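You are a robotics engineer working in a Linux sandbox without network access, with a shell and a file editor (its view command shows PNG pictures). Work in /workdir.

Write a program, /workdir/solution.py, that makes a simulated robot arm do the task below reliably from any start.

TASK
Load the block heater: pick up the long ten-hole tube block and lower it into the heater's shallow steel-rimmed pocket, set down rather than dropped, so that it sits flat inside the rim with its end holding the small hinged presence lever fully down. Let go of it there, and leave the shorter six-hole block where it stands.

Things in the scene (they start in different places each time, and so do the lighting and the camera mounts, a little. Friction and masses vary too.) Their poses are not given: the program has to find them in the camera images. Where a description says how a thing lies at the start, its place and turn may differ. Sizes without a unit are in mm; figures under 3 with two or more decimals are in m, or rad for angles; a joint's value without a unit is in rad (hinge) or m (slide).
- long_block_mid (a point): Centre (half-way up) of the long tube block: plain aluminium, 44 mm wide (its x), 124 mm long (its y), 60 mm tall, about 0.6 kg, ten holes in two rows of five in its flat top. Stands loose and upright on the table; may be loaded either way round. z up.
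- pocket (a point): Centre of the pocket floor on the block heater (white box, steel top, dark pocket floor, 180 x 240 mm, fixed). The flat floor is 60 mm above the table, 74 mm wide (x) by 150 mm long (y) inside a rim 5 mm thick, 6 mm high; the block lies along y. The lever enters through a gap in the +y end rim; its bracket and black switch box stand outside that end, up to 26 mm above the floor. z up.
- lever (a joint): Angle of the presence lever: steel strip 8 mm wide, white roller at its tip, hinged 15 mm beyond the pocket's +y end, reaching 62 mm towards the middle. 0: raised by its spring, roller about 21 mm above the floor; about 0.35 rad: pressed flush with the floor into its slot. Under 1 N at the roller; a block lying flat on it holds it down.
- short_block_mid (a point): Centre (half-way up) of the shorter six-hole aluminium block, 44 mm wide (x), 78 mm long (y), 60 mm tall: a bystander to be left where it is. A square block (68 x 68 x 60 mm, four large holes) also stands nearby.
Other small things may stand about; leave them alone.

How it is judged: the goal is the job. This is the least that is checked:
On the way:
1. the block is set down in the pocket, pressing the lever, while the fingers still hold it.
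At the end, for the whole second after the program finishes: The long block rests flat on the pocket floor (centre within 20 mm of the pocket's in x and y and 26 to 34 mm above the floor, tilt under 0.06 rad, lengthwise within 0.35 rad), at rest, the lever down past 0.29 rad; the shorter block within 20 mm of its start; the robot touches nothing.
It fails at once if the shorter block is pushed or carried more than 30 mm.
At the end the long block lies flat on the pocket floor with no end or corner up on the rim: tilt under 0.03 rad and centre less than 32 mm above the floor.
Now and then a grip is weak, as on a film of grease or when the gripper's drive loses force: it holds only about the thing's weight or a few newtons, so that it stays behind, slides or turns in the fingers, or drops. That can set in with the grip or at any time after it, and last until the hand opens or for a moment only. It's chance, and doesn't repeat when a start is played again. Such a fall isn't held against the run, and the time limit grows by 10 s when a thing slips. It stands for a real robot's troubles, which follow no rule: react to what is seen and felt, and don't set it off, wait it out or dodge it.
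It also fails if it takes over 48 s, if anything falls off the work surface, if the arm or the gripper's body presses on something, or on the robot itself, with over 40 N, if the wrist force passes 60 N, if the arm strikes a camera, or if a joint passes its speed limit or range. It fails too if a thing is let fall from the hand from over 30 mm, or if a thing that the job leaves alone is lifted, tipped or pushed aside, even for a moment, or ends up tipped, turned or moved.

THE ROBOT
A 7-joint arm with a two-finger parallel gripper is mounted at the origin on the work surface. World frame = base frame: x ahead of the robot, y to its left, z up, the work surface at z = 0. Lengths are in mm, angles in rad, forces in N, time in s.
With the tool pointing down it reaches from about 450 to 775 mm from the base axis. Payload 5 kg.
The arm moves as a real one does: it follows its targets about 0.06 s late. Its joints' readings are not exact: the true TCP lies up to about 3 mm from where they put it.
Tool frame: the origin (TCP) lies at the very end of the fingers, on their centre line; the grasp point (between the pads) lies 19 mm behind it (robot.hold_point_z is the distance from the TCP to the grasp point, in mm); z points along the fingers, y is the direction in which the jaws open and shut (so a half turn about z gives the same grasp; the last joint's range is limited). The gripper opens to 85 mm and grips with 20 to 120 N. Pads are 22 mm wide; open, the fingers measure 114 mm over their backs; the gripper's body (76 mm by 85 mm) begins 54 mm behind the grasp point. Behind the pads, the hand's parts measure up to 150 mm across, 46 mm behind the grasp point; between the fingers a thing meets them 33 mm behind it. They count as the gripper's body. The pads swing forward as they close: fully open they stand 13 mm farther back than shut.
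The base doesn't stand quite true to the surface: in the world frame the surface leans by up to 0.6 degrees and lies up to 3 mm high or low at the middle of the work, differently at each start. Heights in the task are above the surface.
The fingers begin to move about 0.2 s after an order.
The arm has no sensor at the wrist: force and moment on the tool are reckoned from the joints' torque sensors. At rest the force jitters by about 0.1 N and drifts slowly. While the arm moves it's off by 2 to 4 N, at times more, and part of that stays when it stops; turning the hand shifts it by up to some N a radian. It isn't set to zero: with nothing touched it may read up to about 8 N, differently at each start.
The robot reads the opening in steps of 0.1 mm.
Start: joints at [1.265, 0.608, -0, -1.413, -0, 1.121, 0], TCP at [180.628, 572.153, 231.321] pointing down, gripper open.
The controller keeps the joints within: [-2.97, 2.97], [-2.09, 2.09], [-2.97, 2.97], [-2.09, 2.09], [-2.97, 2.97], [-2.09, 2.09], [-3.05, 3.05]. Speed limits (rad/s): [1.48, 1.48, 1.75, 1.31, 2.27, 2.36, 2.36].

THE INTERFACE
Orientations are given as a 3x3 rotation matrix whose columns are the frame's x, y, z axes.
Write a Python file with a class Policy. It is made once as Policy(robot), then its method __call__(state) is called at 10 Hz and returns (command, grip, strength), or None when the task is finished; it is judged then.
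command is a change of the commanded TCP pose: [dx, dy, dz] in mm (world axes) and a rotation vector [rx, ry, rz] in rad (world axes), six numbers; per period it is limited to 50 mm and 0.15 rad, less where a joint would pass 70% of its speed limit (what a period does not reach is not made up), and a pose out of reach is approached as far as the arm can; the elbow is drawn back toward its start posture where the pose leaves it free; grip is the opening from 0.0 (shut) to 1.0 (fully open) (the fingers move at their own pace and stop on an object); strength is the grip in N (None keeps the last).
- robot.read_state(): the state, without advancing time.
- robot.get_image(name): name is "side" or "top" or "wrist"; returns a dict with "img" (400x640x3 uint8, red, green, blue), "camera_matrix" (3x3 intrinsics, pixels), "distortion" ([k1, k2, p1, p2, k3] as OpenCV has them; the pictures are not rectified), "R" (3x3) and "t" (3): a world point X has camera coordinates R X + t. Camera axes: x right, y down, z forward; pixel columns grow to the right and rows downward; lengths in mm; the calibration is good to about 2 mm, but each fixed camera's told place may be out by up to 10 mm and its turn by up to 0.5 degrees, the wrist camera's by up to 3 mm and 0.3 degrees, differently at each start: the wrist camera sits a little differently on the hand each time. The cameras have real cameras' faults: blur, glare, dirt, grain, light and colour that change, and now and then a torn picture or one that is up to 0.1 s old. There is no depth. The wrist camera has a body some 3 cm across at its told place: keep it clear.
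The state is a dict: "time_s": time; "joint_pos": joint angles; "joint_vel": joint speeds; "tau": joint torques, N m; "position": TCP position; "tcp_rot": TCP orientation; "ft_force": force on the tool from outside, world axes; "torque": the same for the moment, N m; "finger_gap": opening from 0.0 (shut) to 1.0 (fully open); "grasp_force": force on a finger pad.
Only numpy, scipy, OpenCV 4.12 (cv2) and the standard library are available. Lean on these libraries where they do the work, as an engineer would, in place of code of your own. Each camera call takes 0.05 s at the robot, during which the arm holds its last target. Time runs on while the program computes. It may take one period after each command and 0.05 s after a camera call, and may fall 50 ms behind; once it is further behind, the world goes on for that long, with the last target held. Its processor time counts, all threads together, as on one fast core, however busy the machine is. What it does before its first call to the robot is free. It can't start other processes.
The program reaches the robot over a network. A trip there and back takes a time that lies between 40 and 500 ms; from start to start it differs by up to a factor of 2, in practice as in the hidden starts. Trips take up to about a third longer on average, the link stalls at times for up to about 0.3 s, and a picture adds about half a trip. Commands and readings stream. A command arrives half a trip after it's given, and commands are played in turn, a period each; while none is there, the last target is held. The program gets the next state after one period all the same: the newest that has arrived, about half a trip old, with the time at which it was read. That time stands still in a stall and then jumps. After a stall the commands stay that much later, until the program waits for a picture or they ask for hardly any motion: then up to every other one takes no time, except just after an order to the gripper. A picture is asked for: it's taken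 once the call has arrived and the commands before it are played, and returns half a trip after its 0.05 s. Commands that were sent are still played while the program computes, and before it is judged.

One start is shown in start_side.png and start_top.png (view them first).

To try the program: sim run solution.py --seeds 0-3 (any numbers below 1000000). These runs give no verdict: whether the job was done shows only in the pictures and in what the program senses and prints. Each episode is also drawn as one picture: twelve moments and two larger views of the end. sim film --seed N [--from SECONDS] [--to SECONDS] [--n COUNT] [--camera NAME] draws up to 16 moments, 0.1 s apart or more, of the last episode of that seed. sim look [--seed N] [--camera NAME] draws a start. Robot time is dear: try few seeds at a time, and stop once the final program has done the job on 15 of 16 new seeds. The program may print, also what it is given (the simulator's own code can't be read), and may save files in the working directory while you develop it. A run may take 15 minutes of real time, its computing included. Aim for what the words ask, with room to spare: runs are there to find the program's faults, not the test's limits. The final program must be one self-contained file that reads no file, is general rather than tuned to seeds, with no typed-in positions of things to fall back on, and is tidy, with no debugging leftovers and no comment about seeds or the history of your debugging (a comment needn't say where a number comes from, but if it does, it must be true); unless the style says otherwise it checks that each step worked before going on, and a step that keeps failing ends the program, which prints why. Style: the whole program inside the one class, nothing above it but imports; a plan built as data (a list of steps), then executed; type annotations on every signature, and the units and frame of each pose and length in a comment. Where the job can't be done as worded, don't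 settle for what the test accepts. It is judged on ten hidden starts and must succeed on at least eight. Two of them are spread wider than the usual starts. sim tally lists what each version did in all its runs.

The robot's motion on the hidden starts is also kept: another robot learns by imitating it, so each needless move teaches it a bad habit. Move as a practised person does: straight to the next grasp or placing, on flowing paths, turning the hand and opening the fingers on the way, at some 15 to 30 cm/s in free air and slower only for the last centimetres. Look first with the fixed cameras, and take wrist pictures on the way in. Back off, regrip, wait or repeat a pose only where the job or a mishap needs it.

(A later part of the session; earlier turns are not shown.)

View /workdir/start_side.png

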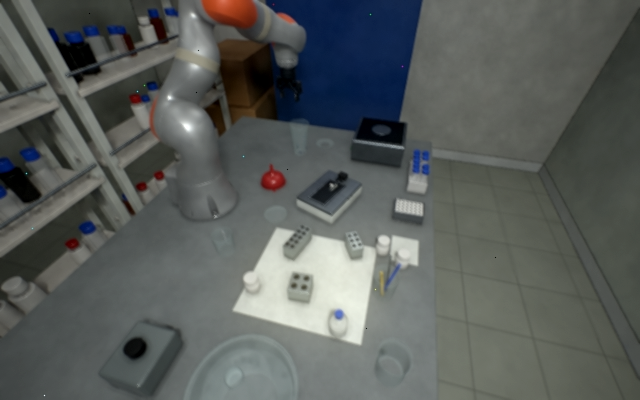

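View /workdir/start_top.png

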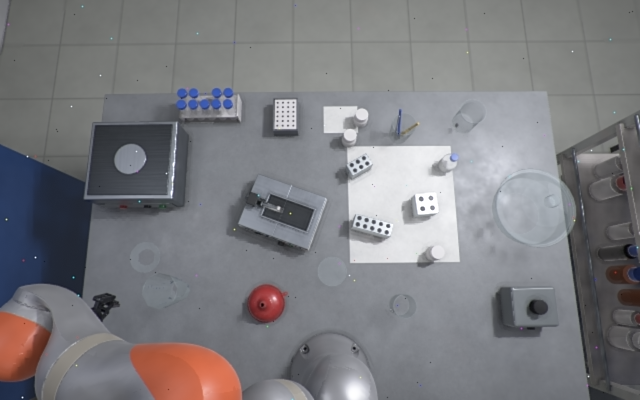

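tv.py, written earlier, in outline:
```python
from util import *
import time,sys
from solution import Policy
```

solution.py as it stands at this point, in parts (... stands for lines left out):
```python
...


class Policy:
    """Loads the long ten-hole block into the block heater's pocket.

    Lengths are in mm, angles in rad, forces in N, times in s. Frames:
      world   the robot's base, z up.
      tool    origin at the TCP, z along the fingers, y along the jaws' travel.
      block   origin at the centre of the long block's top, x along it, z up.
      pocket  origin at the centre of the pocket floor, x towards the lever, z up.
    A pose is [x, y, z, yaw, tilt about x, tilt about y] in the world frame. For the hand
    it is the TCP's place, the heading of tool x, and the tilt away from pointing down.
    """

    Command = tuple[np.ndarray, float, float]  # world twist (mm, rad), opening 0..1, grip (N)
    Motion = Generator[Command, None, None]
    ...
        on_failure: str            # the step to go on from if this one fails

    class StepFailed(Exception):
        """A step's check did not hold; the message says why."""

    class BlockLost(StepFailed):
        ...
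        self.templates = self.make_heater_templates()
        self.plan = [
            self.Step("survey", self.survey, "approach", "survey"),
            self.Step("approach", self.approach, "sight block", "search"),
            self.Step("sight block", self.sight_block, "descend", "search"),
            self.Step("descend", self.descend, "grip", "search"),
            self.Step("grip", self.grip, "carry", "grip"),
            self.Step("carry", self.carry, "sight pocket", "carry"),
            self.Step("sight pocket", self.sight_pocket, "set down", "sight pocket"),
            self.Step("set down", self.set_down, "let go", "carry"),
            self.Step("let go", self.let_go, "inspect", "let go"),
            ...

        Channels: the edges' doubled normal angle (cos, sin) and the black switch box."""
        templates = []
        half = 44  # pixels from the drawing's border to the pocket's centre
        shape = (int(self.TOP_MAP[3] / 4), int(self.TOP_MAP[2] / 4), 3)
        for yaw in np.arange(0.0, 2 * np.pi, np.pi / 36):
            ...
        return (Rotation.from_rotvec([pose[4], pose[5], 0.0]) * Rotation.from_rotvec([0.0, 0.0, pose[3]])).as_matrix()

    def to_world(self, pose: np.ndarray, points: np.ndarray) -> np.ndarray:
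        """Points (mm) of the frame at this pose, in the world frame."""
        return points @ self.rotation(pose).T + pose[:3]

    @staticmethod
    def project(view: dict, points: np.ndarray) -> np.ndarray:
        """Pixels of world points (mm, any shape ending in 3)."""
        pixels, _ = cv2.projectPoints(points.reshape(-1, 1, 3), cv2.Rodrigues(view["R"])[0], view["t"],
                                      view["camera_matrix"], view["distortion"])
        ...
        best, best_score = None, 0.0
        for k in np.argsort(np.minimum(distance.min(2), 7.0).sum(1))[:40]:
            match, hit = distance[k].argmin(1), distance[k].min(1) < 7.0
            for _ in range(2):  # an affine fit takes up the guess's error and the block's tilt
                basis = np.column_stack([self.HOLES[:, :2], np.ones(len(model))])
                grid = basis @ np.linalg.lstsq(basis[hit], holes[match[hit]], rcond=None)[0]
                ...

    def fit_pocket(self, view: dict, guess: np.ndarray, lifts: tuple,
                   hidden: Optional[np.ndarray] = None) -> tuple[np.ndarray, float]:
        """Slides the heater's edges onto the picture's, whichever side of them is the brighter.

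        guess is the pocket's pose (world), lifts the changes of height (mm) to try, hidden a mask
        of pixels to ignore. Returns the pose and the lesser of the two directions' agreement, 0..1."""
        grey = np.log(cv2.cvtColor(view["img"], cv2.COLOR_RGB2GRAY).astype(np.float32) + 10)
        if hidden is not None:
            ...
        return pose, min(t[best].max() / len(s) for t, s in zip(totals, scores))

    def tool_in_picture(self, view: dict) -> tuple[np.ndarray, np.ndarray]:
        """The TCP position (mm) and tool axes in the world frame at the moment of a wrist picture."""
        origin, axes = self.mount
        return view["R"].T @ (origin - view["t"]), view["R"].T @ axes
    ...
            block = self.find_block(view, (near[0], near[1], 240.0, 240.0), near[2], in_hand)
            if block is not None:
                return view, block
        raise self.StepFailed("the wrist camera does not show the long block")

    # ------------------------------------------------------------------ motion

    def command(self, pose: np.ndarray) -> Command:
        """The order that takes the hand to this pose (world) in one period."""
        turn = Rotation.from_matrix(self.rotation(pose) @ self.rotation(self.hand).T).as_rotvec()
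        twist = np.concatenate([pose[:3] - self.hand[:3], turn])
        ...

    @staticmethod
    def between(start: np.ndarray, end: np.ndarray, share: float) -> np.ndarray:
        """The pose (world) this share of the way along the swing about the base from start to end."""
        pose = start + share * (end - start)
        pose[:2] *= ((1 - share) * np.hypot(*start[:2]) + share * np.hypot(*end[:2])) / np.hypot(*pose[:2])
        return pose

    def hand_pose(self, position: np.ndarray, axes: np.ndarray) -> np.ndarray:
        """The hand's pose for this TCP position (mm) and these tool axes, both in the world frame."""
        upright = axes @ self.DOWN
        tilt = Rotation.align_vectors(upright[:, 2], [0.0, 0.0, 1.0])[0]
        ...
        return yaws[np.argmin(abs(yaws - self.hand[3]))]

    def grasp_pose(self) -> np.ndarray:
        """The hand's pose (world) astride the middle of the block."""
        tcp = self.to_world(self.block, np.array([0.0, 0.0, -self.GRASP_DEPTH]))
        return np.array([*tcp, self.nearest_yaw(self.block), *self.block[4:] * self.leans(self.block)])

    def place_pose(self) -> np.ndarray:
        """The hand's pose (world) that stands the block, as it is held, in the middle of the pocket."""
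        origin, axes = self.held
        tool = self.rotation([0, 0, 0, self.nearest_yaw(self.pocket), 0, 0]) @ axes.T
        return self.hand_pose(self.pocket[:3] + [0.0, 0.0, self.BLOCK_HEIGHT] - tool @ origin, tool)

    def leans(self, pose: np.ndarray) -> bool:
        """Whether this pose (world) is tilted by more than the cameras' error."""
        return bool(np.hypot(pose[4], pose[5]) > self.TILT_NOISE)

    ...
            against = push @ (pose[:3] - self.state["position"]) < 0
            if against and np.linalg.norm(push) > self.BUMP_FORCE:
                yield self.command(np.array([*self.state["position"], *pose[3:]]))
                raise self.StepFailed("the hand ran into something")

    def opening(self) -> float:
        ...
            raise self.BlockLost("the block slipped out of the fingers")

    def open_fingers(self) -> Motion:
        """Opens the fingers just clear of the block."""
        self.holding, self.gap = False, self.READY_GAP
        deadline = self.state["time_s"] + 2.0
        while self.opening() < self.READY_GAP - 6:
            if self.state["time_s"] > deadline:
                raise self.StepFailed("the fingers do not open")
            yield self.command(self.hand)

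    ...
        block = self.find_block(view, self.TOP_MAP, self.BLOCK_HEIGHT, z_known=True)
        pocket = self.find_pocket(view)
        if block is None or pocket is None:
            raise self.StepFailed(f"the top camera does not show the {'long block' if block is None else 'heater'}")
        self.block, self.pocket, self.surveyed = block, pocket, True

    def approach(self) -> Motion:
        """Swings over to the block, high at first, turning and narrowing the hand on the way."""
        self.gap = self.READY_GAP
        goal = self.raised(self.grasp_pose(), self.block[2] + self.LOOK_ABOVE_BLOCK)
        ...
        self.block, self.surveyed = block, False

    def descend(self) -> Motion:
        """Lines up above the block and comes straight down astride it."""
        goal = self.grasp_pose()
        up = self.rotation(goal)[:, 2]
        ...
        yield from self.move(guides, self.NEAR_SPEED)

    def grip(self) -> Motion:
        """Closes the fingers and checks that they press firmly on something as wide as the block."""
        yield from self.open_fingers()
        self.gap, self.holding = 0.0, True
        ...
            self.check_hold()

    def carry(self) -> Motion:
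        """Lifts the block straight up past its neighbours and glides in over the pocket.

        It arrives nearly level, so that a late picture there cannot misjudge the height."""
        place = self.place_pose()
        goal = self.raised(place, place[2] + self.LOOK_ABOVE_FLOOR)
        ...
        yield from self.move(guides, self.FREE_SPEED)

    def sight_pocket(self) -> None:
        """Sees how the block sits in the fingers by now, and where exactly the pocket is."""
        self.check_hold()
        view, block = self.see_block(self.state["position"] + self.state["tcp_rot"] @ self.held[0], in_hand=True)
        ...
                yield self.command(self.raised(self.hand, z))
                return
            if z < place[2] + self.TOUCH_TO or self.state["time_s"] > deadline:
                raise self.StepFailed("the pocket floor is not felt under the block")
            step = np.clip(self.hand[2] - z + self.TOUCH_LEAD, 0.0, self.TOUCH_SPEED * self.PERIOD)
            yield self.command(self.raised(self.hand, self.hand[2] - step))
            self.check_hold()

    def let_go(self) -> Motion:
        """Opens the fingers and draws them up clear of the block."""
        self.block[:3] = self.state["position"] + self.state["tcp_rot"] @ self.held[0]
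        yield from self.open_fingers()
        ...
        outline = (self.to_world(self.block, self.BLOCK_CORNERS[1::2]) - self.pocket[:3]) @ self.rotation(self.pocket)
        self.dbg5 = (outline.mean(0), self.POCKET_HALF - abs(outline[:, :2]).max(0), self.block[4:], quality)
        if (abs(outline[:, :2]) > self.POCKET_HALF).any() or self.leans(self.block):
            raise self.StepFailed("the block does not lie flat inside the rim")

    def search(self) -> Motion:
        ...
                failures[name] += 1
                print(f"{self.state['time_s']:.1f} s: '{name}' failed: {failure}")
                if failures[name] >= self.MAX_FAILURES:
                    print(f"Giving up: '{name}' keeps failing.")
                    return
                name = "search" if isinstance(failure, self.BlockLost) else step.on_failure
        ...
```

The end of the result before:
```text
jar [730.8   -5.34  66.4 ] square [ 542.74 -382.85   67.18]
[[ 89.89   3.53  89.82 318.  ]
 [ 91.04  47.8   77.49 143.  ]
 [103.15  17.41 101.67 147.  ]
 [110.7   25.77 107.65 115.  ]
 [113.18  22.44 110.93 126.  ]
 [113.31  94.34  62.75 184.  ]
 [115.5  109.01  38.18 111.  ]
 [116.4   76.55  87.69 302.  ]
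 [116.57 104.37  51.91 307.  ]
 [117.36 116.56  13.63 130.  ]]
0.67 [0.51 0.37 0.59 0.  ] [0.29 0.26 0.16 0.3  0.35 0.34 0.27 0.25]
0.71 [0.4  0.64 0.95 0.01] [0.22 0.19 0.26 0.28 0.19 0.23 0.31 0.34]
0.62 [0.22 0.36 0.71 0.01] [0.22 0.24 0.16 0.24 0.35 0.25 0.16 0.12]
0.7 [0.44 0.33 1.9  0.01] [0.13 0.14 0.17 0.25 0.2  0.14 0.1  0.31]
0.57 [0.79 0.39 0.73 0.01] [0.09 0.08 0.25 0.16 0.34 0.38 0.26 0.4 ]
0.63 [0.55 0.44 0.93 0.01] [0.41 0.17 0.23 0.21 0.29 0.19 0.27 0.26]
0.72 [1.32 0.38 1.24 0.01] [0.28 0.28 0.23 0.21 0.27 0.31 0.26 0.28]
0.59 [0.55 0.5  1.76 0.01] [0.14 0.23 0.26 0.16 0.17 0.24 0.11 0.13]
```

```bash
cd /workdir; cp solution.py old1.py; cat > solution.py <<'E'
import itertools
from typing import Any, Callable, Generator, NamedTuple, Optional

import cv2
import numpy as np
from scipy import fft
from scipy.interpolate import BSpline
from scipy.optimize import least_squares
from scipy.spatial.transform import Rotation


class Policy:
    """Loads the long ten-hole block into the block heater's pocket.

    Lengths are in mm, angles in rad, forces in N, times in s. Frames:
      world   the robot's base, z up.
      tool    origin at the TCP, z along the fingers, y along the jaws' travel.
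      block   origin at the centre of the long block's top, x along the block, z up.
      pocket  origin at the centre of the pocket floor, x towards the lever, z up.
    A pose is [x, y, z (mm), yaw, tilt about x, tilt about y (rad)] in the world frame. For the
    hand that is the TCP's place, the heading of tool x and the tilt away from pointing down.
    An area is (centre x, centre y, size x, size y) in mm in the world frame.
    """

    Command = tuple[np.ndarray, float, float]  # change of pose (mm, rad; world), opening 0..1, grip (N)
    Motion = Generator[Command, None, None]

    class Step(NamedTuple):
        name: str
        action: Callable[[], Any]  # gives a Motion, or None if the step only looks
        then: Optional[str]        # the step that follows; None ends the job
        on_failure: str            # the step to go on from if this one fails

    class StepFailed(Exception):
        """A step's check did not hold; the message says why."""

    class BlockLost(StepFailed):
        """The fingers are empty: whatever the step, the block must be found again."""

    # The long block (mm, block frame).
    BLOCK_WIDTH, BLOCK_HEIGHT, HOLE_DIAMETER = 44.0, 60.0, 15.0
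    BLOCK_CORNERS = np.array(list(itertools.product((-62.0, 62.0), (-22.0, 22.0), (-60.0, 0.0))))
    HOLES = np.array([(23.6 * row, 10.5 * side, 0.0) for row in range(-2, 3) for side in (-1, 1)])

    # The heater (mm, pocket frame).
    FLOOR_HEIGHT = 60.0                       # of the pocket floor over the table
    POCKET_HALF = np.array([75.0, 37.0])      # half length and half width inside the rim
    SWITCH_BOX = (104.0, -18.0, 130.0, 18.0)  # x0, y0, x1, y1
    HEATER_BODY = (-98.0, -90.0, 142.0, 90.0)  # x0, y0, x1, y1
    HEATER_EDGES = (                          # x0, y0, x1, y1, z
        [(-75, s * 37, 75, s * 37, 6) for s in (-1, 1)]                   # rim, inside
        + [(-80, s * 42, 80, s * 42, 6) for s in (-1, 1)]                 # rim, outside
        + [(x, -37, x, 37, 6) for x in (-75, -80)]                        # rim, closed end
        + [(x, s * 12, x, s * 37, 6) for x in (75, 80) for s in (-1, 1)]  # rim, lever end
        + [(-95, s * 87.3, 140, s * 87.3, 0) for s in (-1, 1)]            # steel top, sides
        + [(x, -87, x, 87, 0) for x in (-95, 140)]                        # steel top, ends
        + [(21, s * 46, 21, s * 87, 0) for s in (-1, 1)])                 # seam in the steel top

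    # The hand and the arm.
    DOWN = np.diag([1.0, -1.0, -1.0])  # tool axes in the world frame at zero yaw and tilt
    FINGERS = np.array([(x, s * y, z) for x in (-16.0, 16.0) for s in (-1, 1)
                        for y, z in ((46, 0), (70, -60))])  # their outline (mm, tool frame)
    STROKE = 85.0           # mm between the fully open pads
    READY_GAP = 58.0        # mm between the pads: clear of the block and of its neighbours
    GRASP_DEPTH = 34.0      # mm from the block's top down to the TCP
    WRIST_RANGE = 2.7       # rad of hand yaw either side of the arm's heading
    REACH = (300.0, 850.0)  # mm from the base axis between which things are looked for
    WORK_AREA = (560.0, 0.0, 800.0, 1280.0)  # the area searched in the top camera's picture

    # Heights (mm along world z).
    LOOK_ABOVE_BLOCK = 55.0   # TCP over the block's top for a wrist picture
    CARRY_ABOVE_FLOOR = 60.0  # block's underside over the pocket floor while carried
    LOOK_ABOVE_FLOOR = 46.0   # the same on arrival: clears the lever even if the block has slid
    SEARCH_HEIGHT = 230.0     # TCP over the table when looking around for a lost block
    TOUCH_FROM = 5.0          # the floor is felt for from this far above its expected height
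    TOUCH_TO = 12.0           # down to this far below it
    TOUCH_LEAD = 0.7          # meanwhile the commanded TCP is at most this far below the measured one
    SETTLE_TRAVEL = 4.0       # after the first touch, enough for a slightly turned block to level

    # Pace.
    PERIOD = 0.1          # s
    FREE_SPEED = 280.0    # mm/s
    NEAR_SPEED = 150.0    # mm/s beside things
    REACH_SPEED = 160.0   # mm/s towards or away from the base, which spares the elbow
    START_SPEED = 35.0    # mm/s
    TOUCH_SPEED = 4.5     # mm/s while feeling for the floor
    ACCELERATION = 650.0  # mm/s^2
    TURN_RATE = 1.3       # rad/s

    # Forces (N).
    GRIP = 22.0
    TOUCH_FORCE = 4.5     # extra upward force once the block touches the floor
    SEATED_FORCE = 12.0   # extra upward force once it stands on it
    BUMP_FORCE = 28.0     # extra force against the motion when something is in the way

    TILT_NOISE = 0.05      # rad: a block seen to lean less than this is level
    TOP_AGREEMENT = 0.25   # least agreement (0..1) of the heater's edges with the top picture
    WRIST_AGREEMENT = 0.45  # the same with a wrist picture
    MAX_FAILURES = 4       # of any one step

    def __init__(self, robot: Any) -> None:
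        cv2.setNumThreads(1)
        self.robot = robot
        self.state: dict = {}
        self.hand = np.zeros(6)    # commanded pose of the hand (world)
        self.gap = self.STROKE     # commanded opening (mm)
        self.block = np.zeros(6)   # pose of the block frame where it last stood (world)
        self.pocket = np.zeros(6)  # pose of the pocket frame (world)
        self.held = (np.zeros(3), self.DOWN)   # block frame in the tool frame: origin (mm), axes
        self.mount = (np.zeros(3), np.eye(3))  # tool frame in the wrist camera's: origin (mm), axes
        self.holding = False
        self.seen_close = False    # whether the wrist camera has located the block yet
        self.templates = self.make_heater_templates()
        self.plan = [
            self.Step("survey", self.survey, "approach", "survey"),
            self.Step("approach", self.approach, "sight block", "look around"),
            self.Step("sight block", self.sight_block, "descend", "look around"),
            self.Step("descend", self.descend, "grip", "look around"),
            self.Step("grip", self.grip, "carry", "grip"),
            self.Step("carry", self.carry, "sight pocket", "carry"),
            self.Step("sight pocket", self.sight_pocket, "set down", "feel down"),
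            self.Step("set down", self.set_down, "let go", "carry"),
            self.Step("let go", self.let_go, "inspect", "let go"),
            self.Step("inspect", self.inspect, None, "look again"),
            # Only after a mishap:
            self.Step("feel down", self.feel_down, "let go", "carry"),
            self.Step("look again", self.look_again, "approach", "look around"),
            self.Step("look around", self.look_around, "approach", "look from top"),
            self.Step("look from top", self.look_from_top, "approach", "look from top"),
        ]
        self.running = self.execute()

    def __call__(self, state: dict) -> Optional[Command]:
        self.state = state
        return next(self.running, None)

    def execute(self) -> Motion:
        """Works through the plan until it is done or one step has failed too often."""
        self.hand = self.hand_pose(self.state["position"], self.state["tcp_rot"])
        steps = {step.name: step for step in self.plan}
        failures = dict.fromkeys(steps, 0)
        name: Optional[str] = self.plan[0].name
        while name is not None:
            step = steps[name]
            try:
                yield from step.action() or ()
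                name = step.then
            except self.StepFailed as failure:
                failures[name] += 1
                print(f"{self.state['time_s']:.1f} s: '{name}' failed: {failure}.")
                if failures[name] >= self.MAX_FAILURES:
                    print(f"Giving up: '{name}' keeps failing.")
                    return
                name = "look again" if isinstance(failure, self.BlockLost) else step.on_failure
        print("Done: the long block stands flat in the pocket.")

    # ------------------------------------------------------------------ steps

    def survey(self) -> None:
        """Notes where the wrist camera sits on the resting hand; finds block and pocket from the top."""
        wrist = self.look("wrist")
        self.mount = (wrist["R"] @ self.state["position"] + wrist["t"], wrist["R"] @ self.state["tcp_rot"])
        view = self.look("top")
        block = self.find_block(view, self.WORK_AREA, self.BLOCK_HEIGHT, upright=True)
        pocket = self.find_pocket(view)
        if block is None or pocket is None:
            raise self.StepFailed(f"the top camera does not show the {'long block' if block is None else 'heater'}")
        self.block, self.pocket = block, pocket

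    def approach(self) -> Motion:
        """Swings over to the block, high at first, turning and narrowing the hand on the way."""
        self.gap = self.READY_GAP
        goal = self.raised(self.grasp_pose(), self.block[2] + self.LOOK_ABOVE_BLOCK)
        distance = np.linalg.norm(goal[:2] - self.hand[:2])  # mm
        if distance < 15 and abs(goal[2] - self.hand[2]) < 25 and abs(goal[3] - self.hand[3]) < 0.15:
            return
        guides = [self.raised(goal, goal[2] + min(45.0, 0.3 * distance)), goal]
        if distance > 300:
            guides.insert(0, self.raised(self.between(self.hand, goal, 0.5), max(self.hand[2], goal[2])))
        yield from self.move(guides, self.FREE_SPEED)

    def sight_block(self) -> None:
        """Locates the block from just above it. Should glare hide it, an earlier wrist picture will do."""
        try:
            self.note_block(self.see_block(self.block[:3])[1])
        except self.StepFailed:
            if not self.seen_close:
                raise

    def descend(self) -> Motion:
        """Lines up above the block and comes straight down astride it."""
        goal = self.grasp_pose()
        up = np.append(self.rotation(goal)[:, 2], np.zeros(3))  # change of pose per mm away from the block
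        yield from self.move([goal + (self.GRASP_DEPTH + 25) * up, goal + self.GRASP_DEPTH * up, goal],
                             self.NEAR_SPEED)

    def grip(self) -> Motion:
        """Closes the fingers and checks that they press firmly on something as wide as the block."""
        yield from self.open_fingers()
        self.gap, self.holding = 0.0, True
        self.held = (np.array([0.0, 0.0, -self.GRASP_DEPTH]), self.DOWN)
        deadline = self.state["time_s"] + 1.5
        while self.state["grasp_force"] < 0.6 * self.GRIP or self.opening() > self.BLOCK_WIDTH + 3:
            if self.state["time_s"] > deadline:
                raise self.StepFailed("the fingers get no firm grip on the block")
            yield self.command(self.hand)
            self.check_hold()

    def carry(self) -> Motion:
        """Lifts the block straight up past its neighbours and glides in over the pocket.

        It arrives nearly level, so that a late picture there cannot misjudge the height."""
        place = self.place_pose()
        goal = self.raised(place, place[2] + self.LOOK_ABOVE_FLOOR)
        guides = [self.raised(self.hand, (self.hand[2] + goal[2]) / 2), goal]
        if np.linalg.norm(place[:2] - self.hand[:2]) > 15:
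            high = max(place[2] + self.CARRY_ABOVE_FLOOR, self.hand[2] + 20)  # mm, world z
            lift, over = self.raised(self.hand, high), self.raised(place, high)
            guides = [self.raised(lift, max(high - 60, self.hand[2])), lift,
                      self.between(lift, over, 0.25), self.between(lift, over, 0.85), goal]
        yield from self.move(guides, self.FREE_SPEED)

    def sight_pocket(self) -> None:
        """Sees how the block sits in the fingers by now, and where exactly the pocket is."""
        view, block = self.see_block(self.held_top(), in_hand=True)
        position, tool = self.tool_in_picture(view)
        origin = tool.T @ (block[:3] - position)      # mm, tool frame
        along = tool.T @ self.rotation(block)[:, 0]   # the block's length, tool frame
        pitch = -np.arctan(along[2] / along[0])       # the pads let it turn only about tool y
        if np.hypot(*origin[:2]) > 14 + 30 * abs(pitch):
            raise self.StepFailed("the block's place in the fingers is unclear")
        turned = Rotation.from_rotvec([0.0, pitch if abs(pitch) > self.TILT_NOISE else 0.0, 0.0])
        self.held = (origin, turned.as_matrix() @ self.DOWN)
        if not self.refine_pocket(view, block):
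            raise self.StepFailed("the wrist camera does not show the heater clearly")

    def set_down(self) -> Motion:
        """Stands the block on the pocket floor, whose height has just been seen."""
        yield from self.lower(self.TOUCH_FROM)

    def feel_down(self) -> Motion:
        """The same without a clear picture, allowing for a block that has slid to the fingertips."""
        yield from self.lower(self.TOUCH_FROM + self.GRASP_DEPTH)

    def let_go(self) -> Motion:
        """Opens the fingers and draws them up clear of the block."""
        self.block[:3] = self.held_top()
        yield from self.open_fingers()
        yield from self.move([self.raised(self.hand, self.block[2] + self.LOOK_ABOVE_BLOCK)], self.FREE_SPEED)

    def inspect(self) -> None:
        """Checks that the block stands level inside the rim, where it cannot miss the lever."""
        view, self.block = self.see_block(self.block[:3])
        self.refine_pocket(view, self.block)
        top = self.to_world(self.block, self.BLOCK_CORNERS[self.BLOCK_CORNERS[:, 2] == 0])  # mm, world
        if (abs(self.to_pocket(top)[:, :2]) > self.POCKET_HALF).any() or self.leans(self.block):
            raise self.StepFailed("the block does not lie flat inside the rim")

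    def look_again(self) -> Motion:
        """Opens the hand, rises only as far as needed and looks for the block below."""
        yield from self.open_fingers()
        height = self.standing_height(self.hand, 40.0) + self.LOOK_ABOVE_BLOCK  # mm, world z
        if self.hand[2] < height - 25:
            yield from self.move([self.raised(self.hand, height)], self.FREE_SPEED)
        self.search_below()

    def look_around(self) -> Motion:
        """Rises for a wider view and looks for the block."""
        yield from self.open_fingers()
        yield from self.move([np.array([*self.hand[:2], self.SEARCH_HEIGHT, self.hand[3], 0, 0])], self.FREE_SPEED)
        self.search_below()

    def look_from_top(self) -> Motion:
        """Swings the arm out of the top camera's view of the work and looks for the block with it."""
        swing = 1.1 - np.arctan2(self.hand[1], self.hand[0])  # rad about the base axis, to the arm's left
        if swing > 0.05:
            aside = Rotation.from_rotvec([0, 0, swing]).apply(self.hand[:3])  # mm, world
            yield from self.move([np.array([*aside, self.hand[3] + swing, 0, 0])], self.FREE_SPEED)
        view = self.look("top")
        block = self.find_block(view, self.WORK_AREA, self.BLOCK_HEIGHT, upright=True)
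        if block is not None:
            block = self.find_block(view, self.WORK_AREA, self.standing_height(block, 0.0), upright=True)
        if block is None:
            raise self.StepFailed("no camera shows the long block standing upright")
        self.block, self.seen_close = block, False

    # ------------------------------------------------------------------ what is known

    def note_block(self, block: np.ndarray) -> None:
        """Takes over the block's pose (world) from a wrist picture.

        What the top camera got wrong about the block it also got wrong about the pocket."""
        if not self.seen_close and not self.held[0].any():
            self.pocket[:3] += block[:3] - self.block[:3]
        self.block, self.seen_close = block, True

    def standing_height(self, place: np.ndarray, margin: float) -> float:
        """World z (mm) of the top of a block standing within `margin` mm of this place (mm, world)."""
        x, y, _ = self.to_pocket(place[:3])
        x0, y0, x1, y1 = self.HEATER_BODY
        on_heater = x0 - margin < x < x1 + margin and y0 - margin < y < y1 + margin
        return self.pocket[2] + self.BLOCK_HEIGHT - (0.0 if on_heater else self.FLOOR_HEIGHT)

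    def held_top(self) -> np.ndarray:
        """The centre of the held block's top (mm, world)."""
        return self.state["position"] + self.state["tcp_rot"] @ self.held[0]

    def leans(self, pose: np.ndarray) -> bool:
        """Whether this pose (world) is tilted by more than the cameras' error."""
        return bool(np.hypot(pose[4], pose[5]) > self.TILT_NOISE)

    def nearest_yaw(self, pose: np.ndarray) -> float:
        """The hand yaw (rad, world) along this pose's x axis, either way, that needs the least turning."""
        yaws = pose[3] + np.pi * np.arange(-3, 4)
        yaws = yaws[abs(yaws - np.arctan2(pose[1], pose[0])) < self.WRIST_RANGE]
        return yaws[np.argmin(abs(yaws - self.hand[3]))]

    def grasp_pose(self) -> np.ndarray:
        """The hand's pose (world) astride the middle of the block."""
        pose = self.block.copy()
        if not self.leans(pose):
            pose[4:] = 0.0
        tcp = self.to_world(pose, np.array([0.0, 0.0, -self.GRASP_DEPTH]))
        return np.array([*tcp, self.nearest_yaw(pose), *pose[4:]])

    def place_pose(self) -> np.ndarray:
        """The hand's pose (world) that stands the block, as it is held, in the middle of the pocket."""
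        origin, axes = self.held
        tool = self.rotation([0, 0, 0, self.nearest_yaw(self.pocket), 0, 0]) @ axes.T
        return self.hand_pose(self.pocket[:3] + [0.0, 0.0, self.BLOCK_HEIGHT] - tool @ origin, tool)

    # ------------------------------------------------------------------ geometry

    @staticmethod
    def rotation(pose: Any) -> np.ndarray:
        """The axes, in the world frame, of a frame at this pose."""
        return (Rotation.from_rotvec([pose[4], pose[5], 0.0]) * Rotation.from_rotvec([0.0, 0.0, pose[3]])).as_matrix()

    def to_world(self, pose: np.ndarray, points: np.ndarray) -> np.ndarray:
        """Points (mm) of the frame at this pose, in the world frame."""
        return points @ self.rotation(pose).T + pose[:3]

    def to_pocket(self, points: np.ndarray) -> np.ndarray:
        """World points (mm) in the pocket frame."""
        return (points - self.pocket[:3]) @ self.rotation(self.pocket)

    def hand_pose(self, position: np.ndarray, axes: np.ndarray) -> np.ndarray:
        """The hand's pose for this TCP position (mm) and these tool axes, both in the world frame."""
        upright = axes @ self.DOWN
        tilt = Rotation.align_vectors(upright[:, 2], [0.0, 0.0, 1.0])[0]
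        level = tilt.as_matrix().T @ upright
        heading = np.arctan2(position[1], position[0])
        yaw = heading + (np.arctan2(level[1, 0], level[0, 0]) - heading + np.pi) % (2 * np.pi) - np.pi
        return np.array([*position, yaw, *tilt.as_rotvec()[:2]])

    @staticmethod
    def raised(pose: np.ndarray, z: float) -> np.ndarray:
        """The same pose (world) at the height z (mm)."""
        return np.array([*pose[:2], z, *pose[3:]])

    @staticmethod
    def between(start: np.ndarray, end: np.ndarray, share: float) -> np.ndarray:
        """The pose (world) this share of the way along the swing about the base from start to end."""
        pose = start + share * (end - start)
        pose[:2] *= ((1 - share) * np.hypot(*start[:2]) + share * np.hypot(*end[:2])) / np.hypot(*pose[:2])
        return pose

    def in_reach(self, x: np.ndarray, y: np.ndarray) -> np.ndarray:
        """Whether world points (mm) lie about where the arm can work."""
        radius = np.hypot(x, y)
        return (radius > self.REACH[0]) & (radius < self.REACH[1])

    # ------------------------------------------------------------------ motion

    def command(self, pose: np.ndarray) -> Command:
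        """The order that takes the hand to this pose (world) in one period."""
        turn = Rotation.from_matrix(self.rotation(pose) @ self.rotation(self.hand).T).as_rotvec()
        change = np.concatenate([pose[:3] - self.hand[:3], turn])
        self.hand = pose.copy()
        return change, self.gap / self.STROKE, self.GRIP

    def path(self, guides: list[np.ndarray], speed: float) -> np.ndarray:
        """Hand poses (world), one a period, on a curve that rounds off the guide poses and stops at the last.

        The curve is laid out around the base, which keeps it within the arm's reach. speed is in mm/s."""
        points = np.array([self.hand, *guides])
        points[:, 0], points[:, 1] = np.hypot(*points[:, :2].T), np.arctan2(points[:, 1], points[:, 0])
        degree = min(2, len(guides))
        knots = np.pad(np.linspace(0, 1, len(points) - degree + 1), degree, "edge")
        poses = BSpline(knots, points, degree)(np.linspace(0, 1, 200))
        radius, heading = poses[:, :2].T.copy()
        poses[:, 0], poses[:, 1] = radius * np.cos(heading), radius * np.sin(heading)

        # Turning and reaching out count as distance (mm), so that one speed limit holds for all.
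        steps = np.diff(poses, axis=0)
        turns = np.maximum(np.linalg.norm(steps[:, 3:], axis=1), abs(steps[:, 3] - np.diff(heading)))
        lengths = 1e-6 + np.max([np.linalg.norm(steps[:, :3], axis=1), turns * speed / self.TURN_RATE,
                                 abs(np.diff(radius)) * speed / self.REACH_SPEED], axis=0)

        # Limits on the squared speed, then the fastest profile under them that the acceleration allows.
        bend = np.linalg.norm(np.diff(steps[:, :3] / lengths[:, None], axis=0), axis=1) / lengths[1:]  # 1/mm
        limit = np.concatenate([[self.START_SPEED ** 2], self.ACCELERATION / (bend + 1e-9), [0.0]])
        limit = np.minimum(limit, speed ** 2)
        gain = 2 * self.ACCELERATION * np.concatenate([[0.0], np.cumsum(lengths)])
        speeds = np.sqrt(np.minimum(np.minimum.accumulate(limit - gain) + gain,
                                    np.minimum.accumulate((limit + gain)[::-1])[::-1] - gain).clip(1.0))
        times = np.concatenate([[0.0], np.cumsum(2 * lengths / (speeds[1:] + speeds[:-1]))])
        ticks = np.linspace(0, times[-1], int(np.ceil(times[-1] / self.PERIOD)) + 1)[1:]
        return np.column_stack([np.interp(ticks, times, column) for column in poses.T])

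    def move(self, guides: list[np.ndarray], speed: float) -> Motion:
        """Follows the path by these guide poses (world), watching the grip and for anything in the way."""
        calm = self.state["ft_force"]
        for pose in self.path(guides, speed):
            yield self.command(pose)
            self.check_hold()
            push = self.state["ft_force"] - calm
            if np.linalg.norm(push) > self.BUMP_FORCE and push @ (pose[:3] - self.state["position"]) < 0:
                yield self.command(np.array([*self.state["position"], *pose[3:]]))
                raise self.StepFailed("the hand ran into something")

    def lower(self, margin: float) -> Motion:
        """Lowers the block until the pocket floor bears it, by feel from `margin` mm above it."""
        self.check_hold()
        place = self.place_pose()
        near = self.raised(place, place[2] + margin)
        readings = [self.state["ft_force"][2]]
        for pose in self.path([self.raised(place, (self.hand[2] + near[2]) / 2), near], self.NEAR_SPEED):
            yield self.command(pose)
            self.check_hold()
            readings.append(self.state["ft_force"][2])
            if readings[-1] - readings[0] > self.BUMP_FORCE:
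                break
        hanging = min(np.median(readings), readings[0] + 3.0)  # N, world z

        # The arm is stiff: the force stays small only while the orders keep close to its true height.
        deadline = self.state["time_s"] + (margin + self.TOUCH_TO) / (0.3 * self.TOUCH_SPEED)
        touched_at: Optional[float] = None  # mm, world z
        while True:
            z, support = self.state["position"][2], self.state["ft_force"][2] - hanging
            touched_at = (touched_at or z) if support > self.TOUCH_FORCE else None
            if support > self.SEATED_FORCE or (touched_at and touched_at - z > self.SETTLE_TRAVEL):
                yield self.command(self.raised(self.hand, z))
                return
            if z < place[2] - self.TOUCH_TO or self.state["time_s"] > deadline:
                raise self.StepFailed("the pocket floor is not felt under the block")
            step = np.clip(self.hand[2] - z + self.TOUCH_LEAD, 0.0, self.TOUCH_SPEED * self.PERIOD)  # mm
            yield self.command(self.raised(self.hand, self.hand[2] - step))
            self.check_hold()

    def opening(self) -> float:
        """The measured gap between the pads (mm)."""
        return self.state["finger_gap"] * self.STROKE

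    def check_hold(self) -> None:
        """Fails the step if the fingers should be holding the block but have closed past its width."""
        if self.holding and self.opening() < self.BLOCK_WIDTH - 5:
            raise self.BlockLost("the block is out of the fingers")

    def open_fingers(self) -> Motion:
        """Opens the fingers just clear of the block."""
        self.holding, self.gap = False, self.READY_GAP
        deadline = self.state["time_s"] + 2.5
        while self.opening() < self.READY_GAP - 6:
            if self.state["time_s"] > deadline:
                raise self.StepFailed("the fingers do not open")
            yield self.command(self.hand)

    # ------------------------------------------------------------------ looking

    def look(self, camera: str) -> dict:
        """Takes a picture. All orders are played by then: if the arm fell short of them, go on from where it is."""
        view = self.robot.get_image(camera)
        self.state = self.robot.read_state()
        if abs(self.state["joint_vel"]).max() < 0.02 and abs(self.state["position"] - self.hand[:3]).max() > 1.0:
            self.hand = self.hand_pose(self.state["position"], self.state["tcp_rot"])
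        return view

    def see_block(self, near: np.ndarray, in_hand: bool = False) -> tuple[dict, np.ndarray]:
        """A wrist picture and the block's pose (world) in it, its top being about at `near` (mm, world)."""
        for _ in range(2):  # a picture may be torn
            view = self.look("wrist")
            self.check_hold()
            block = self.find_block(view, (near[0], near[1], 240.0, 240.0), near[2], in_hand=in_hand)
            if block is not None:
                return view, block
        raise self.StepFailed("the wrist camera does not show the long block")

    def search_below(self) -> None:
        """Looks for the block in the whole wrist picture, on the table and on the heater."""
        view = self.look("wrist")
        for z in (self.BLOCK_HEIGHT, self.BLOCK_HEIGHT + self.FLOOR_HEIGHT):  # mm, world
            block = self.find_block(view, (*self.hand[:2], 560.0, 560.0), z)
            if block is not None:
                self.note_block(block)
                return
        raise self.StepFailed("the long block is not in the wrist camera's view")

    def refine_pocket(self, view: dict, block: np.ndarray) -> bool:
        """Corrects the pocket's pose from a wrist picture with the block at this pose (world), if it is clear."""
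        hidden = np.zeros(view["img"].shape[:2], np.uint8)
        position, tool = self.tool_in_picture(view)
        for points in (self.FINGERS @ tool.T + position, self.to_world(block, self.BLOCK_CORNERS)):
            cv2.fillConvexPoly(hidden, cv2.convexHull(np.rint(self.project(view, points)).astype(np.int32)), 1)
        pocket, agreement = self.fit_pocket(view, self.pocket, 10, cv2.dilate(hidden, np.ones((9, 9), np.uint8)))
        if agreement >= self.WRIST_AGREEMENT:
            self.pocket = pocket
        return agreement >= self.WRIST_AGREEMENT

    def tool_in_picture(self, view: dict) -> tuple[np.ndarray, np.ndarray]:
        """The TCP position (mm) and tool axes in the world frame at the moment of a wrist picture."""
        origin, axes = self.mount
        return view["R"].T @ (origin - view["t"]), view["R"].T @ axes

    @staticmethod
    def project(view: dict, points: np.ndarray) -> np.ndarray:
        """Pixels of world points (mm, any shape ending in 3)."""
        pixels, _ = cv2.projectPoints(points.reshape(-1, 1, 3), cv2.Rodrigues(view["R"])[0], view["t"],
                                      view["camera_matrix"], view["distortion"])
        return pixels.reshape(points.shape[:-1] + (2,))

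    @staticmethod
    def level_map(view: dict, area: tuple, z: float, step: float) -> tuple[np.ndarray, np.ndarray]:
        """The grey picture laid onto this area at the height z (mm, world), `step` mm a pixel.

        Columns run along world x, rows along world y. Also returns the first pixel's x, y (mm, world)."""
        corner = np.array(area[:2]) - np.array(area[2:]) / 2
        rot = view["R"]
        to_camera = np.column_stack([step * rot[:, 0], step * rot[:, 1], rot @ [*corner, z] + view["t"]])
        maps = cv2.initUndistortRectifyMap(view["camera_matrix"], view["distortion"], np.eye(3),
                                           np.linalg.inv(to_camera),
                                           (int(area[2] / step), int(area[3] / step)), cv2.CV_32FC1)
        grey = cv2.cvtColor(view["img"], cv2.COLOR_RGB2GRAY)
        return cv2.remap(grey, *maps, cv2.INTER_CUBIC, borderMode=cv2.BORDER_REPLICATE), corner

    # ------------------------------------------------------------------ finding the block

    def find_block(self, view: dict, area: tuple, z: float, in_hand: bool = False,
                   upright: bool = False) -> Optional[np.ndarray]:
        """The long block's pose (world), from its holes, given the rough height z (mm, world) of its top.

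        With `upright` the height and tilt are taken as known: a far camera cannot measure them."""
        holes, sizes = self.find_holes(view, area, z)
        camera = -view["R"].T @ view["t"]  # mm, world
        grid = self.match_grid(holes, sizes, complex(*camera[:2]), 0.1 if upright else 0.33, in_hand)
        if grid is None:
            return None
        hit, seen, centre, yaw = grid
        pixels = self.project(view, np.column_stack([seen.real, seen.imag, np.full(len(seen), z)]))
        guess = np.array([centre.real, centre.imag, z, yaw, 0.0, 0.0])
        pull = np.array([0, 0, 10, 0, 100, 100] if upright else [0, 0, 0.01, 0, 3, 3])  # pixels per mm or rad

        def misfit(pose: np.ndarray) -> np.ndarray:
            error = self.project(view, self.to_world(pose, self.HOLES[hit])) - pixels
            return np.concatenate([error.ravel(), pull * (pose - guess)])

        fit = least_squares(misfit, guess, x_scale=[1, 1, 1, 0.01, 0.01, 0.01], loss="soft_l1", f_scale=0.4,
                            ftol=1e-4, max_nfev=30)
        return fit.x if np.sqrt(np.mean(fit.fun[:pixels.size] ** 2)) < 1.2 else None

    def find_holes(self, view: dict, area: tuple, z: float) -> tuple[np.ndarray, np.ndarray]:
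        """Dark round holes wholly in view at the height z (mm, world): x + iy (mm, world), diameters (mm)."""
        step = 0.7 if max(area[2:]) < 300 else 1.4  # mm a pixel
        grey, corner = self.level_map(view, area, z, step)
        grey = cv2.GaussianBlur(grey, (0, 0), 0.7)
        surround = cv2.morphologyEx(grey, cv2.MORPH_CLOSE, np.ones((int(24 / step) | 1,) * 2, np.uint8))
        wanted = cv2.SimpleBlobDetector_Params()
        wanted.minThreshold, wanted.maxThreshold, wanted.thresholdStep = 90, 246, 11
        wanted.minDistBetweenBlobs, wanted.minRepeatability = 5.5 / step, 2
        wanted.minArea, wanted.maxArea = 35 / step ** 2, 510 / step ** 2
        wanted.filterByCircularity, wanted.minCircularity = True, 0.72
        wanted.minInertiaRatio, wanted.minConvexity = 0.35, 0.88
        around = (self.HOLE_DIAMETER / 2 + 1) * np.array([[1, 0, 0], [-1, 0, 0], [0, 1, 0], [0, -1, 0]])  # mm
        holes, sizes = [], []
        for blob in cv2.SimpleBlobDetector_create(wanted).detect(cv2.divide(grey, surround, scale=255)):
            x, y = corner + step * np.array(blob.pt)
            rim = self.project(view, np.array([x, y, z]) + around)
            if self.in_reach(x, y) and (rim > 0).all() and (rim < view["img"].shape[1::-1]).all():
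                holes.append(complex(x, y))
                sizes.append(blob.size * step)
        return np.array(holes, complex), np.array(sizes)

    def match_grid(self, holes: np.ndarray, sizes: np.ndarray, camera: complex, leeway: float,
                   in_hand: bool) -> Optional[tuple[np.ndarray, np.ndarray, complex, float]]:
        """Picks the two-by-five grid out of the holes; its scale may be off by the share `leeway`.

        Places are x + iy (mm, world). In the hand only the rows at the camera's end are in view.
        Returns which of HOLES were seen, their places, and the grid's centre and yaw (rad)."""
        model = self.HOLES[:, 0] + 1j * self.HOLES[:, 1]
        basis = np.column_stack([self.HOLES[:, :2], np.ones(len(model))])

        # Every two holes that could be neighbours along the block give guesses at the whole grid.
        scales = (holes[None] - holes[:, None]) / (model[2] - model[0])
        first, second = np.nonzero(abs(abs(scales) - 1) < leeway)
        if len(first) == 0:
            return None
        guesses = holes[first, None, None] + scales[first, second, None, None] * (model[None] - model[:8, None])
        distances = abs(guesses.reshape(-1, len(model), 1) - holes)

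        best, best_score = None, 0.0
        for distance in distances[np.argsort(np.minimum(distances.min(2), 7.0).sum(1))[:40]]:
            hit = distance.min(1) < 7.0
            for _ in range(2):  # an affine fit takes up the guess's error and the block's tilt
                grid = basis @ np.linalg.lstsq(basis[hit], holes[distance.argmin(1)[hit]], rcond=None)[0]
                distance = abs(grid[:, None] - holes)
                hit = distance.min(1) < 3.5
            match = distance.argmin(1)
            if len(set(match[hit])) < (4 if in_hand else 8):
                continue
            along = (grid[8] - grid[0]) / (model[8] - model[0])
            across = (grid[1] - grid[0]) / (model[1] - model[0])
            if abs(across / along - 1) > 0.3 or np.median(sizes[match[hit]]) < 0.55 * self.HOLE_DIAMETER * abs(along):
                continue
            row = np.arange(len(model)) // 2  # counted from the camera's end
            row = row if abs(grid[0] - camera) < abs(grid[8] - camera) else row[::-1]
            used = hit & (row < 3) if in_hand else hit  # the finger links cut into the far rows
            ends_seen = hit[row == 0].any() and (in_hand or hit[row == 4].any())
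            score = hit.sum() - distance.min(1)[hit].mean() / 3.5
            if ends_seen and used.sum() >= 4 and score > best_score:
                best, best_score = (used, holes[match[used]], grid.mean(), np.angle(along)), score
        return best

    # ------------------------------------------------------------------ finding the pocket

    def make_heater_templates(self) -> list[tuple[float, np.ndarray]]:
        """For each yaw (rad), the spectrum of the heater drawn from above at 4 mm a pixel, ready to correlate.

        Channels: the edges' doubled normal angle (cos, sin) and the black switch box."""
        templates = []
        half = 44  # pixels from the drawing's border to the pocket's centre
        for yaw in np.arange(0.0, 2 * np.pi, np.pi / 36):
            turn = self.rotation([0, 0, 0, yaw, 0, 0])[:2, :2]
            drawn = np.zeros((4 * (2 * half + 1),) * 2 + (3,), np.float32)  # 1 mm a pixel
            middle = (len(drawn) - 1) / 2
            for x0, y0, x1, y1, _ in self.HEATER_EDGES:
                start, end = np.rint(np.array([[x0, y0], [x1, y1]]) @ turn.T + middle).astype(int)
                normal = yaw + (np.pi / 2 if y0 == y1 else 0.0)
                cv2.line(drawn, start, end, (np.cos(2 * normal), np.sin(2 * normal), 0.0), 3)
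            x0, y0, x1, y1 = self.SWITCH_BOX
            box = np.array([[x0, y0], [x1, y0], [x1, y1], [x0, y1]]) @ turn.T + middle
            cv2.fillConvexPoly(drawn, np.rint(box).astype(np.int32), (0.0, 0.0, 1.0))
            padded = np.zeros((int(self.WORK_AREA[3] / 4), int(self.WORK_AREA[2] / 4), 3), np.float32)
            padded[:2 * half + 1, :2 * half + 1] = cv2.resize(drawn, None, fx=0.25, fy=0.25,
                                                              interpolation=cv2.INTER_AREA)
            centred = np.roll(padded, (-half, -half), (0, 1))
            templates.append((yaw, fft.rfft2(centred.transpose(2, 0, 1)).conj()))
        return templates

    def find_pocket(self, view: dict) -> Optional[np.ndarray]:
        """The pocket's pose (world), searched for over the whole work area."""
        grey, corner = self.level_map(view, self.WORK_AREA, self.FLOOR_HEIGHT + 3, 2.0)
        light = cv2.GaussianBlur(np.log(cv2.medianBlur(grey, 3).astype(np.float32) + 10), (0, 0), 0.8)
        gx, gy = cv2.Sobel(light, -1, 1, 0, scale=1 / 8), cv2.Sobel(light, -1, 0, 1, scale=1 / 8)
        power = gx ** 2 + gy ** 2
        power += max(6 * np.median(power), 0.008 ** 2)  # mutes the grain
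        dark = np.clip((cv2.blur(light, (41, 41)) - light) / 0.35, -1, 1)
        field = cv2.resize(np.dstack([(gx ** 2 - gy ** 2) / power, 2 * gx * gy / power, dark]), None,
                           fx=0.5, fy=0.5, interpolation=cv2.INTER_AREA)
        rows, columns = np.indices(field.shape[:2])
        x, y = corner[0] + 1 + 4.0 * columns, corner[1] + 1 + 4.0 * rows  # mm, world
        allowed = self.in_reach(x, y).astype(np.uint8)
        spectrum = fft.rfft2(field.transpose(2, 0, 1))
        guesses = []
        for yaw, template in self.templates:
            _, score, _, (column, row) = cv2.minMaxLoc(fft.irfft2((spectrum * template).sum(0)), allowed)
            guesses.append((score, x[row, column], y[row, column], self.FLOOR_HEIGHT, yaw, 0.0, 0.0))
        pose, agreement = self.fit_pocket(view, np.array(max(guesses)[1:]), 0, np.zeros(view["img"].shape[:2]))
        return pose if agreement >= self.TOP_AGREEMENT else None

    def fit_pocket(self, view: dict, guess: np.ndarray, leeway: int, hidden: np.ndarray) -> tuple[np.ndarray, float]:
        """Slides the heater's edges onto the picture's, whichever side of them is the brighter.

        guess is the pocket's pose (world), leeway how far (mm) its height may be off, hidden a mask
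        of pixels to ignore. Returns the pose and the lesser of the two directions' agreement, 0..1."""
        grey = np.log(cv2.cvtColor(view["img"], cv2.COLOR_RGB2GRAY).astype(np.float32) + 10)
        grey[hidden > 0] = np.nan
        camera = (-view["R"].T @ view["t"] - guess[:3]) @ self.rotation(guess)  # mm, pocket frame
        pixel = camera[2] / view["camera_matrix"][0, 0]              # mm
        offsets = np.arange(-30.0, 30.1, 0.5 if pixel < 1 else 1.0)  # mm across an edge
        shifts = np.arange(-18.0, 18.1, 0.5)                         # mm along the pocket's x or y
        changes = np.array(list(itertools.product(np.arange(-0.06, 0.061, 0.01),  # of yaw (rad)
                                                  range(-leeway, leeway + 1))))   # and height (mm)
        scores = []
        for axis in (0, 1):  # the edges across this axis fix the pocket along it
            pieces = self.edge_pieces(axis)
            points = pieces[:, :, None] + offsets[:, None] * np.eye(3)[axis]
            pixels = self.project(view, self.to_world(guess, points)).astype(np.float32)
            profile = cv2.remap(grey, pixels.reshape(-1, len(offsets), 2), None, cv2.INTER_LINEAR,
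                                borderValue=np.nan).reshape(points.shape[:-1]).mean(1)
            slope = abs(np.gradient(profile, axis=1)) * max(pixel, 1.5)
            visible = np.isfinite(slope[:, len(offsets) // 2])
            if visible.sum() < 3:
                return guess, 0.0
            strengths = np.nan_to_num(slope / (slope + 0.06))[visible]
            middle = pieces[visible].mean(1)
            by_turn = -middle[:, 1] if axis == 0 else middle[:, 0]  # how far each piece seems to move
            by_lift = (middle[:, axis] - camera[axis]) / camera[2]
            moved = (np.column_stack([by_turn, by_lift]) @ changes.T)[:, :, None] + shifts
            scores.append(np.array([np.interp(at, offsets, strength) for at, strength in zip(moved, strengths)]))
        totals = [score.sum(0) for score in scores]
        best = np.argmax(totals[0].max(1) + totals[1].max(1))
        pose = guess.copy()
        pose[:3] = self.to_world(guess, np.array([*(shifts[t[best].argmax()] for t in totals), changes[best, 1]]))
        pose[3] += changes[best, 0]
        return pose, min(total[best].max() / len(score) for total, score in zip(totals, scores))

    def edge_pieces(self, axis: int) -> np.ndarray:
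        """The heater's edges across this axis in short stretches of five points each (mm, pocket frame)."""
        pieces = []
        for x0, y0, x1, y1, z in self.HEATER_EDGES:
            if (x0 == x1) == (axis == 0):
                count = max(1, round(np.hypot(x1 - x0, y1 - y0) / 18))
                pieces.extend(np.linspace([x0, y0, z], [x1, y1, z], 5 * count + 2)[1:-1].reshape(-1, 5, 3))
        return np.array(pieces)
E
python - <<'E'
s=open('solution.py').read()
def rep(a,b):
    global s
    assert a in s,a
    s=s.replace(a,b)
rep("if not self.seen_close and not self.held[0].any():\n            self.pocket[:3] += block[:3] - self.block[:3]\n        self.block, self.seen_close = block, True",
    "if not self.pocket_corrected:\n            self.pocket[:3] += block[:3] - self.block[:3]\n        self.block, self.seen_close, self.pocket_corrected = block, True, True")
rep("        self.seen_close = False    # whether the wrist camera has located the block yet\n","        self.seen_close = False        # whether the block's pose is from the wrist camera\n        self.pocket_corrected = False  # whether the top camera's error is out of the pocket's pose\n")
open('solution.py','w').write(s)
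E
cat > tv4.py <<'E'
from tv import *
o,l=pickle.load(open(sorted(glob.glob('d/p1*'))[0],'rb')); c=o[0][1]
import old1; Q=old1.Policy(None); bad=0
for f in sorted(glob.glob('d/top_*')):
    c=dict(c,img=cv2.imread(f)[...,::-1].copy())
    b=P.find_block(c,P.WORK_AREA,60,upright=True); p=P.find_pocket(c); b0=Q.find_block(c,P.WORK_AREA,60,z_known=True); p0=Q.find_pocket(c)
    if b is None or p is None or abs(b-b0)[:2].max()>1 or abs(p-p0).max()>2: print(f,b,b0,p,p0); bad+=1
print('bad',bad)
for f in sorted(glob.glob('d/r_2166*')):
    L,V=load(f[4:-4])
    for n,v,st,h,b,p in V[2:]:
        ih=n=='sight pocket'; t=time.time()
        r=P.find_block(v,(*h[:2],240,240),h[2]+37 if ih else b[2],ih); w=[P.find_block(v,(*h[:2],560,560),z) for z in (60,120)]
        print(n,r,[None if x is None else (x-r)[:3] for x in w],round(time.time()-t,2))
E
python tv4.py
```

```text
bad 0
sight block [ 534.22 -153.22   58.64    1.41    0.01    0.01] [array([-0.02, -0.11, -0.33]), array([ 0.02, -0.  ,  0.02])] 0.08
sight pocket [571.99 109.78 157.24  -1.85   0.01   0.01] [None, None] 0.06
inspect [574.3  113.01 119.23   1.31   0.01   0.01] [array([ 0.01, -0.02, -0.12]), array([-0.03, -0.08, -0.24])] 0.09
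sight block [664.56 -39.92  58.98  -0.73   0.    -0.  ] [array([ 0.08, -0.11, -0.43]), array([ 0.03, -0.2 , -0.46])] 0.1
sight pocket [483.28 236.42 156.64  -1.35   0.02  -0.02] [None, None] 0.06
inspect [481.93 237.47 119.    -1.33   0.     0.  ] [array([ 0.06, -0.04, -0.21]), array([ 0.1 , -0.21, -0.65])] 0.1
sight block [ 496.93 -262.33   59.06   -0.3     0.01    0.  ] [array([-0.24,  0.01, -0.57]), array([-0.01, -0.06,  0.14])] 0.1
sight pocket [586.62 126.51 157.21   1.37  -0.03  -0.03] [None, None] 0.07
inspect [587.87 127.15 122.43  -1.78  -0.     0.  ] [array([-0.02,  0.03, -0.09]), array([ 0.  ,  0.03, -0.16])] 0.1
sight block [ 420.38 -113.52   60.47   -2.55   -0.      0.  ] [array([-0.13, -0.03, -0.25]), array([0.01, 0.17, 0.08])] 0.09
sight pocket [462.22 255.76 158.82  -1.35   0.01  -0.01] [None, None] 0.06
inspect [462.22 258.03 118.43  -1.33   0.     0.01] [array([ 0.04, -0.06, -0.19]), array([-0.06,  0.1 ,  0.38])] 0.1
sight block [ 396.02 -240.63   62.74    2.84    0.     -0.01] [array([-0.07,  0.  , -0.11]), array([-0.05, -0.04,  0.09])] 0.1
search [ 395.79 -240.27   62.19   -0.3    -0.01   -0.01] [array([-0.25,  0.05, -0.96]), array([-0.35,  0.08, -1.24])] 0.1
sight block [ 396.03 -240.22   62.57    2.84    0.     -0.  ] [array([-0.21,  0.05, -0.46]), array([-0.28,  0.05, -0.34])] 0.11
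sight pocket [545.42 240.56 160.85   1.32  -0.01   0.  ] [None, None] 0.06
inspect [544.97 237.1  120.91   1.32  -0.01  -0.01] [array([-0.01,  0.01, -0.06]), array([-0.01,  0.12, -0.37])] 0.1
sight block [ 469.29 -360.33   57.29    0.65   -0.01   -0.01] [array([0.19, 0.11, 0.54]), array([0.31, 0.19, 1.02])] 0.1
sight pocket [525.59 135.84 155.44  -1.94   0.02  -0.03] [None, None] 0.07
inspect [529.98 138.76 115.5    1.21  -0.    -0.01] [array([0.03, 0.16, 0.29]), array([0.02, 0.25, 0.51])] 0.1
sight block [420.93 -86.67  60.75   1.16  -0.     0.01] [array([-0.01, -0.04, -0.14]), array([-0.06, -0.34, -0.74])] 0.1
sight pocket [463.45 246.45 159.43  -1.76   0.01  -0.  ] [None, None] 0.06
inspect [463.84 246.32 121.26   1.39   0.01   0.  ] [array([-0.  , -0.17, -0.51]), array([ 0.01, -0.07, -0.21])] 0.1
sight block [ 545.92 -227.94   61.95    2.66   -0.     -0.01] [array([ 0.08, -0.  ,  0.12]), array([-0.22,  0.16, -0.69])] 0.1
search [ 545.08 -228.54   61.8     2.66   -0.02   -0.02] [array([ 0.17, -0.08,  0.75]), array([ 0.83, -0.37,  3.46])] 0.09
sight block [ 545.32 -228.41   62.19    2.66   -0.     -0.01] [array([-0.  ,  0.05, -0.07]), array([0.12, 0.  , 0.26])] 0.1
sight pocket [630.59 200.85 158.21  -1.26  -0.     0.01] [None, None] 0.07
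inspect [635.23 199.56 119.15   1.86  -0.01  -0.  ] [array([-0.06,  0.08, -0.22]), array([-0.  , -0.03, -0.11])] 0.11
```

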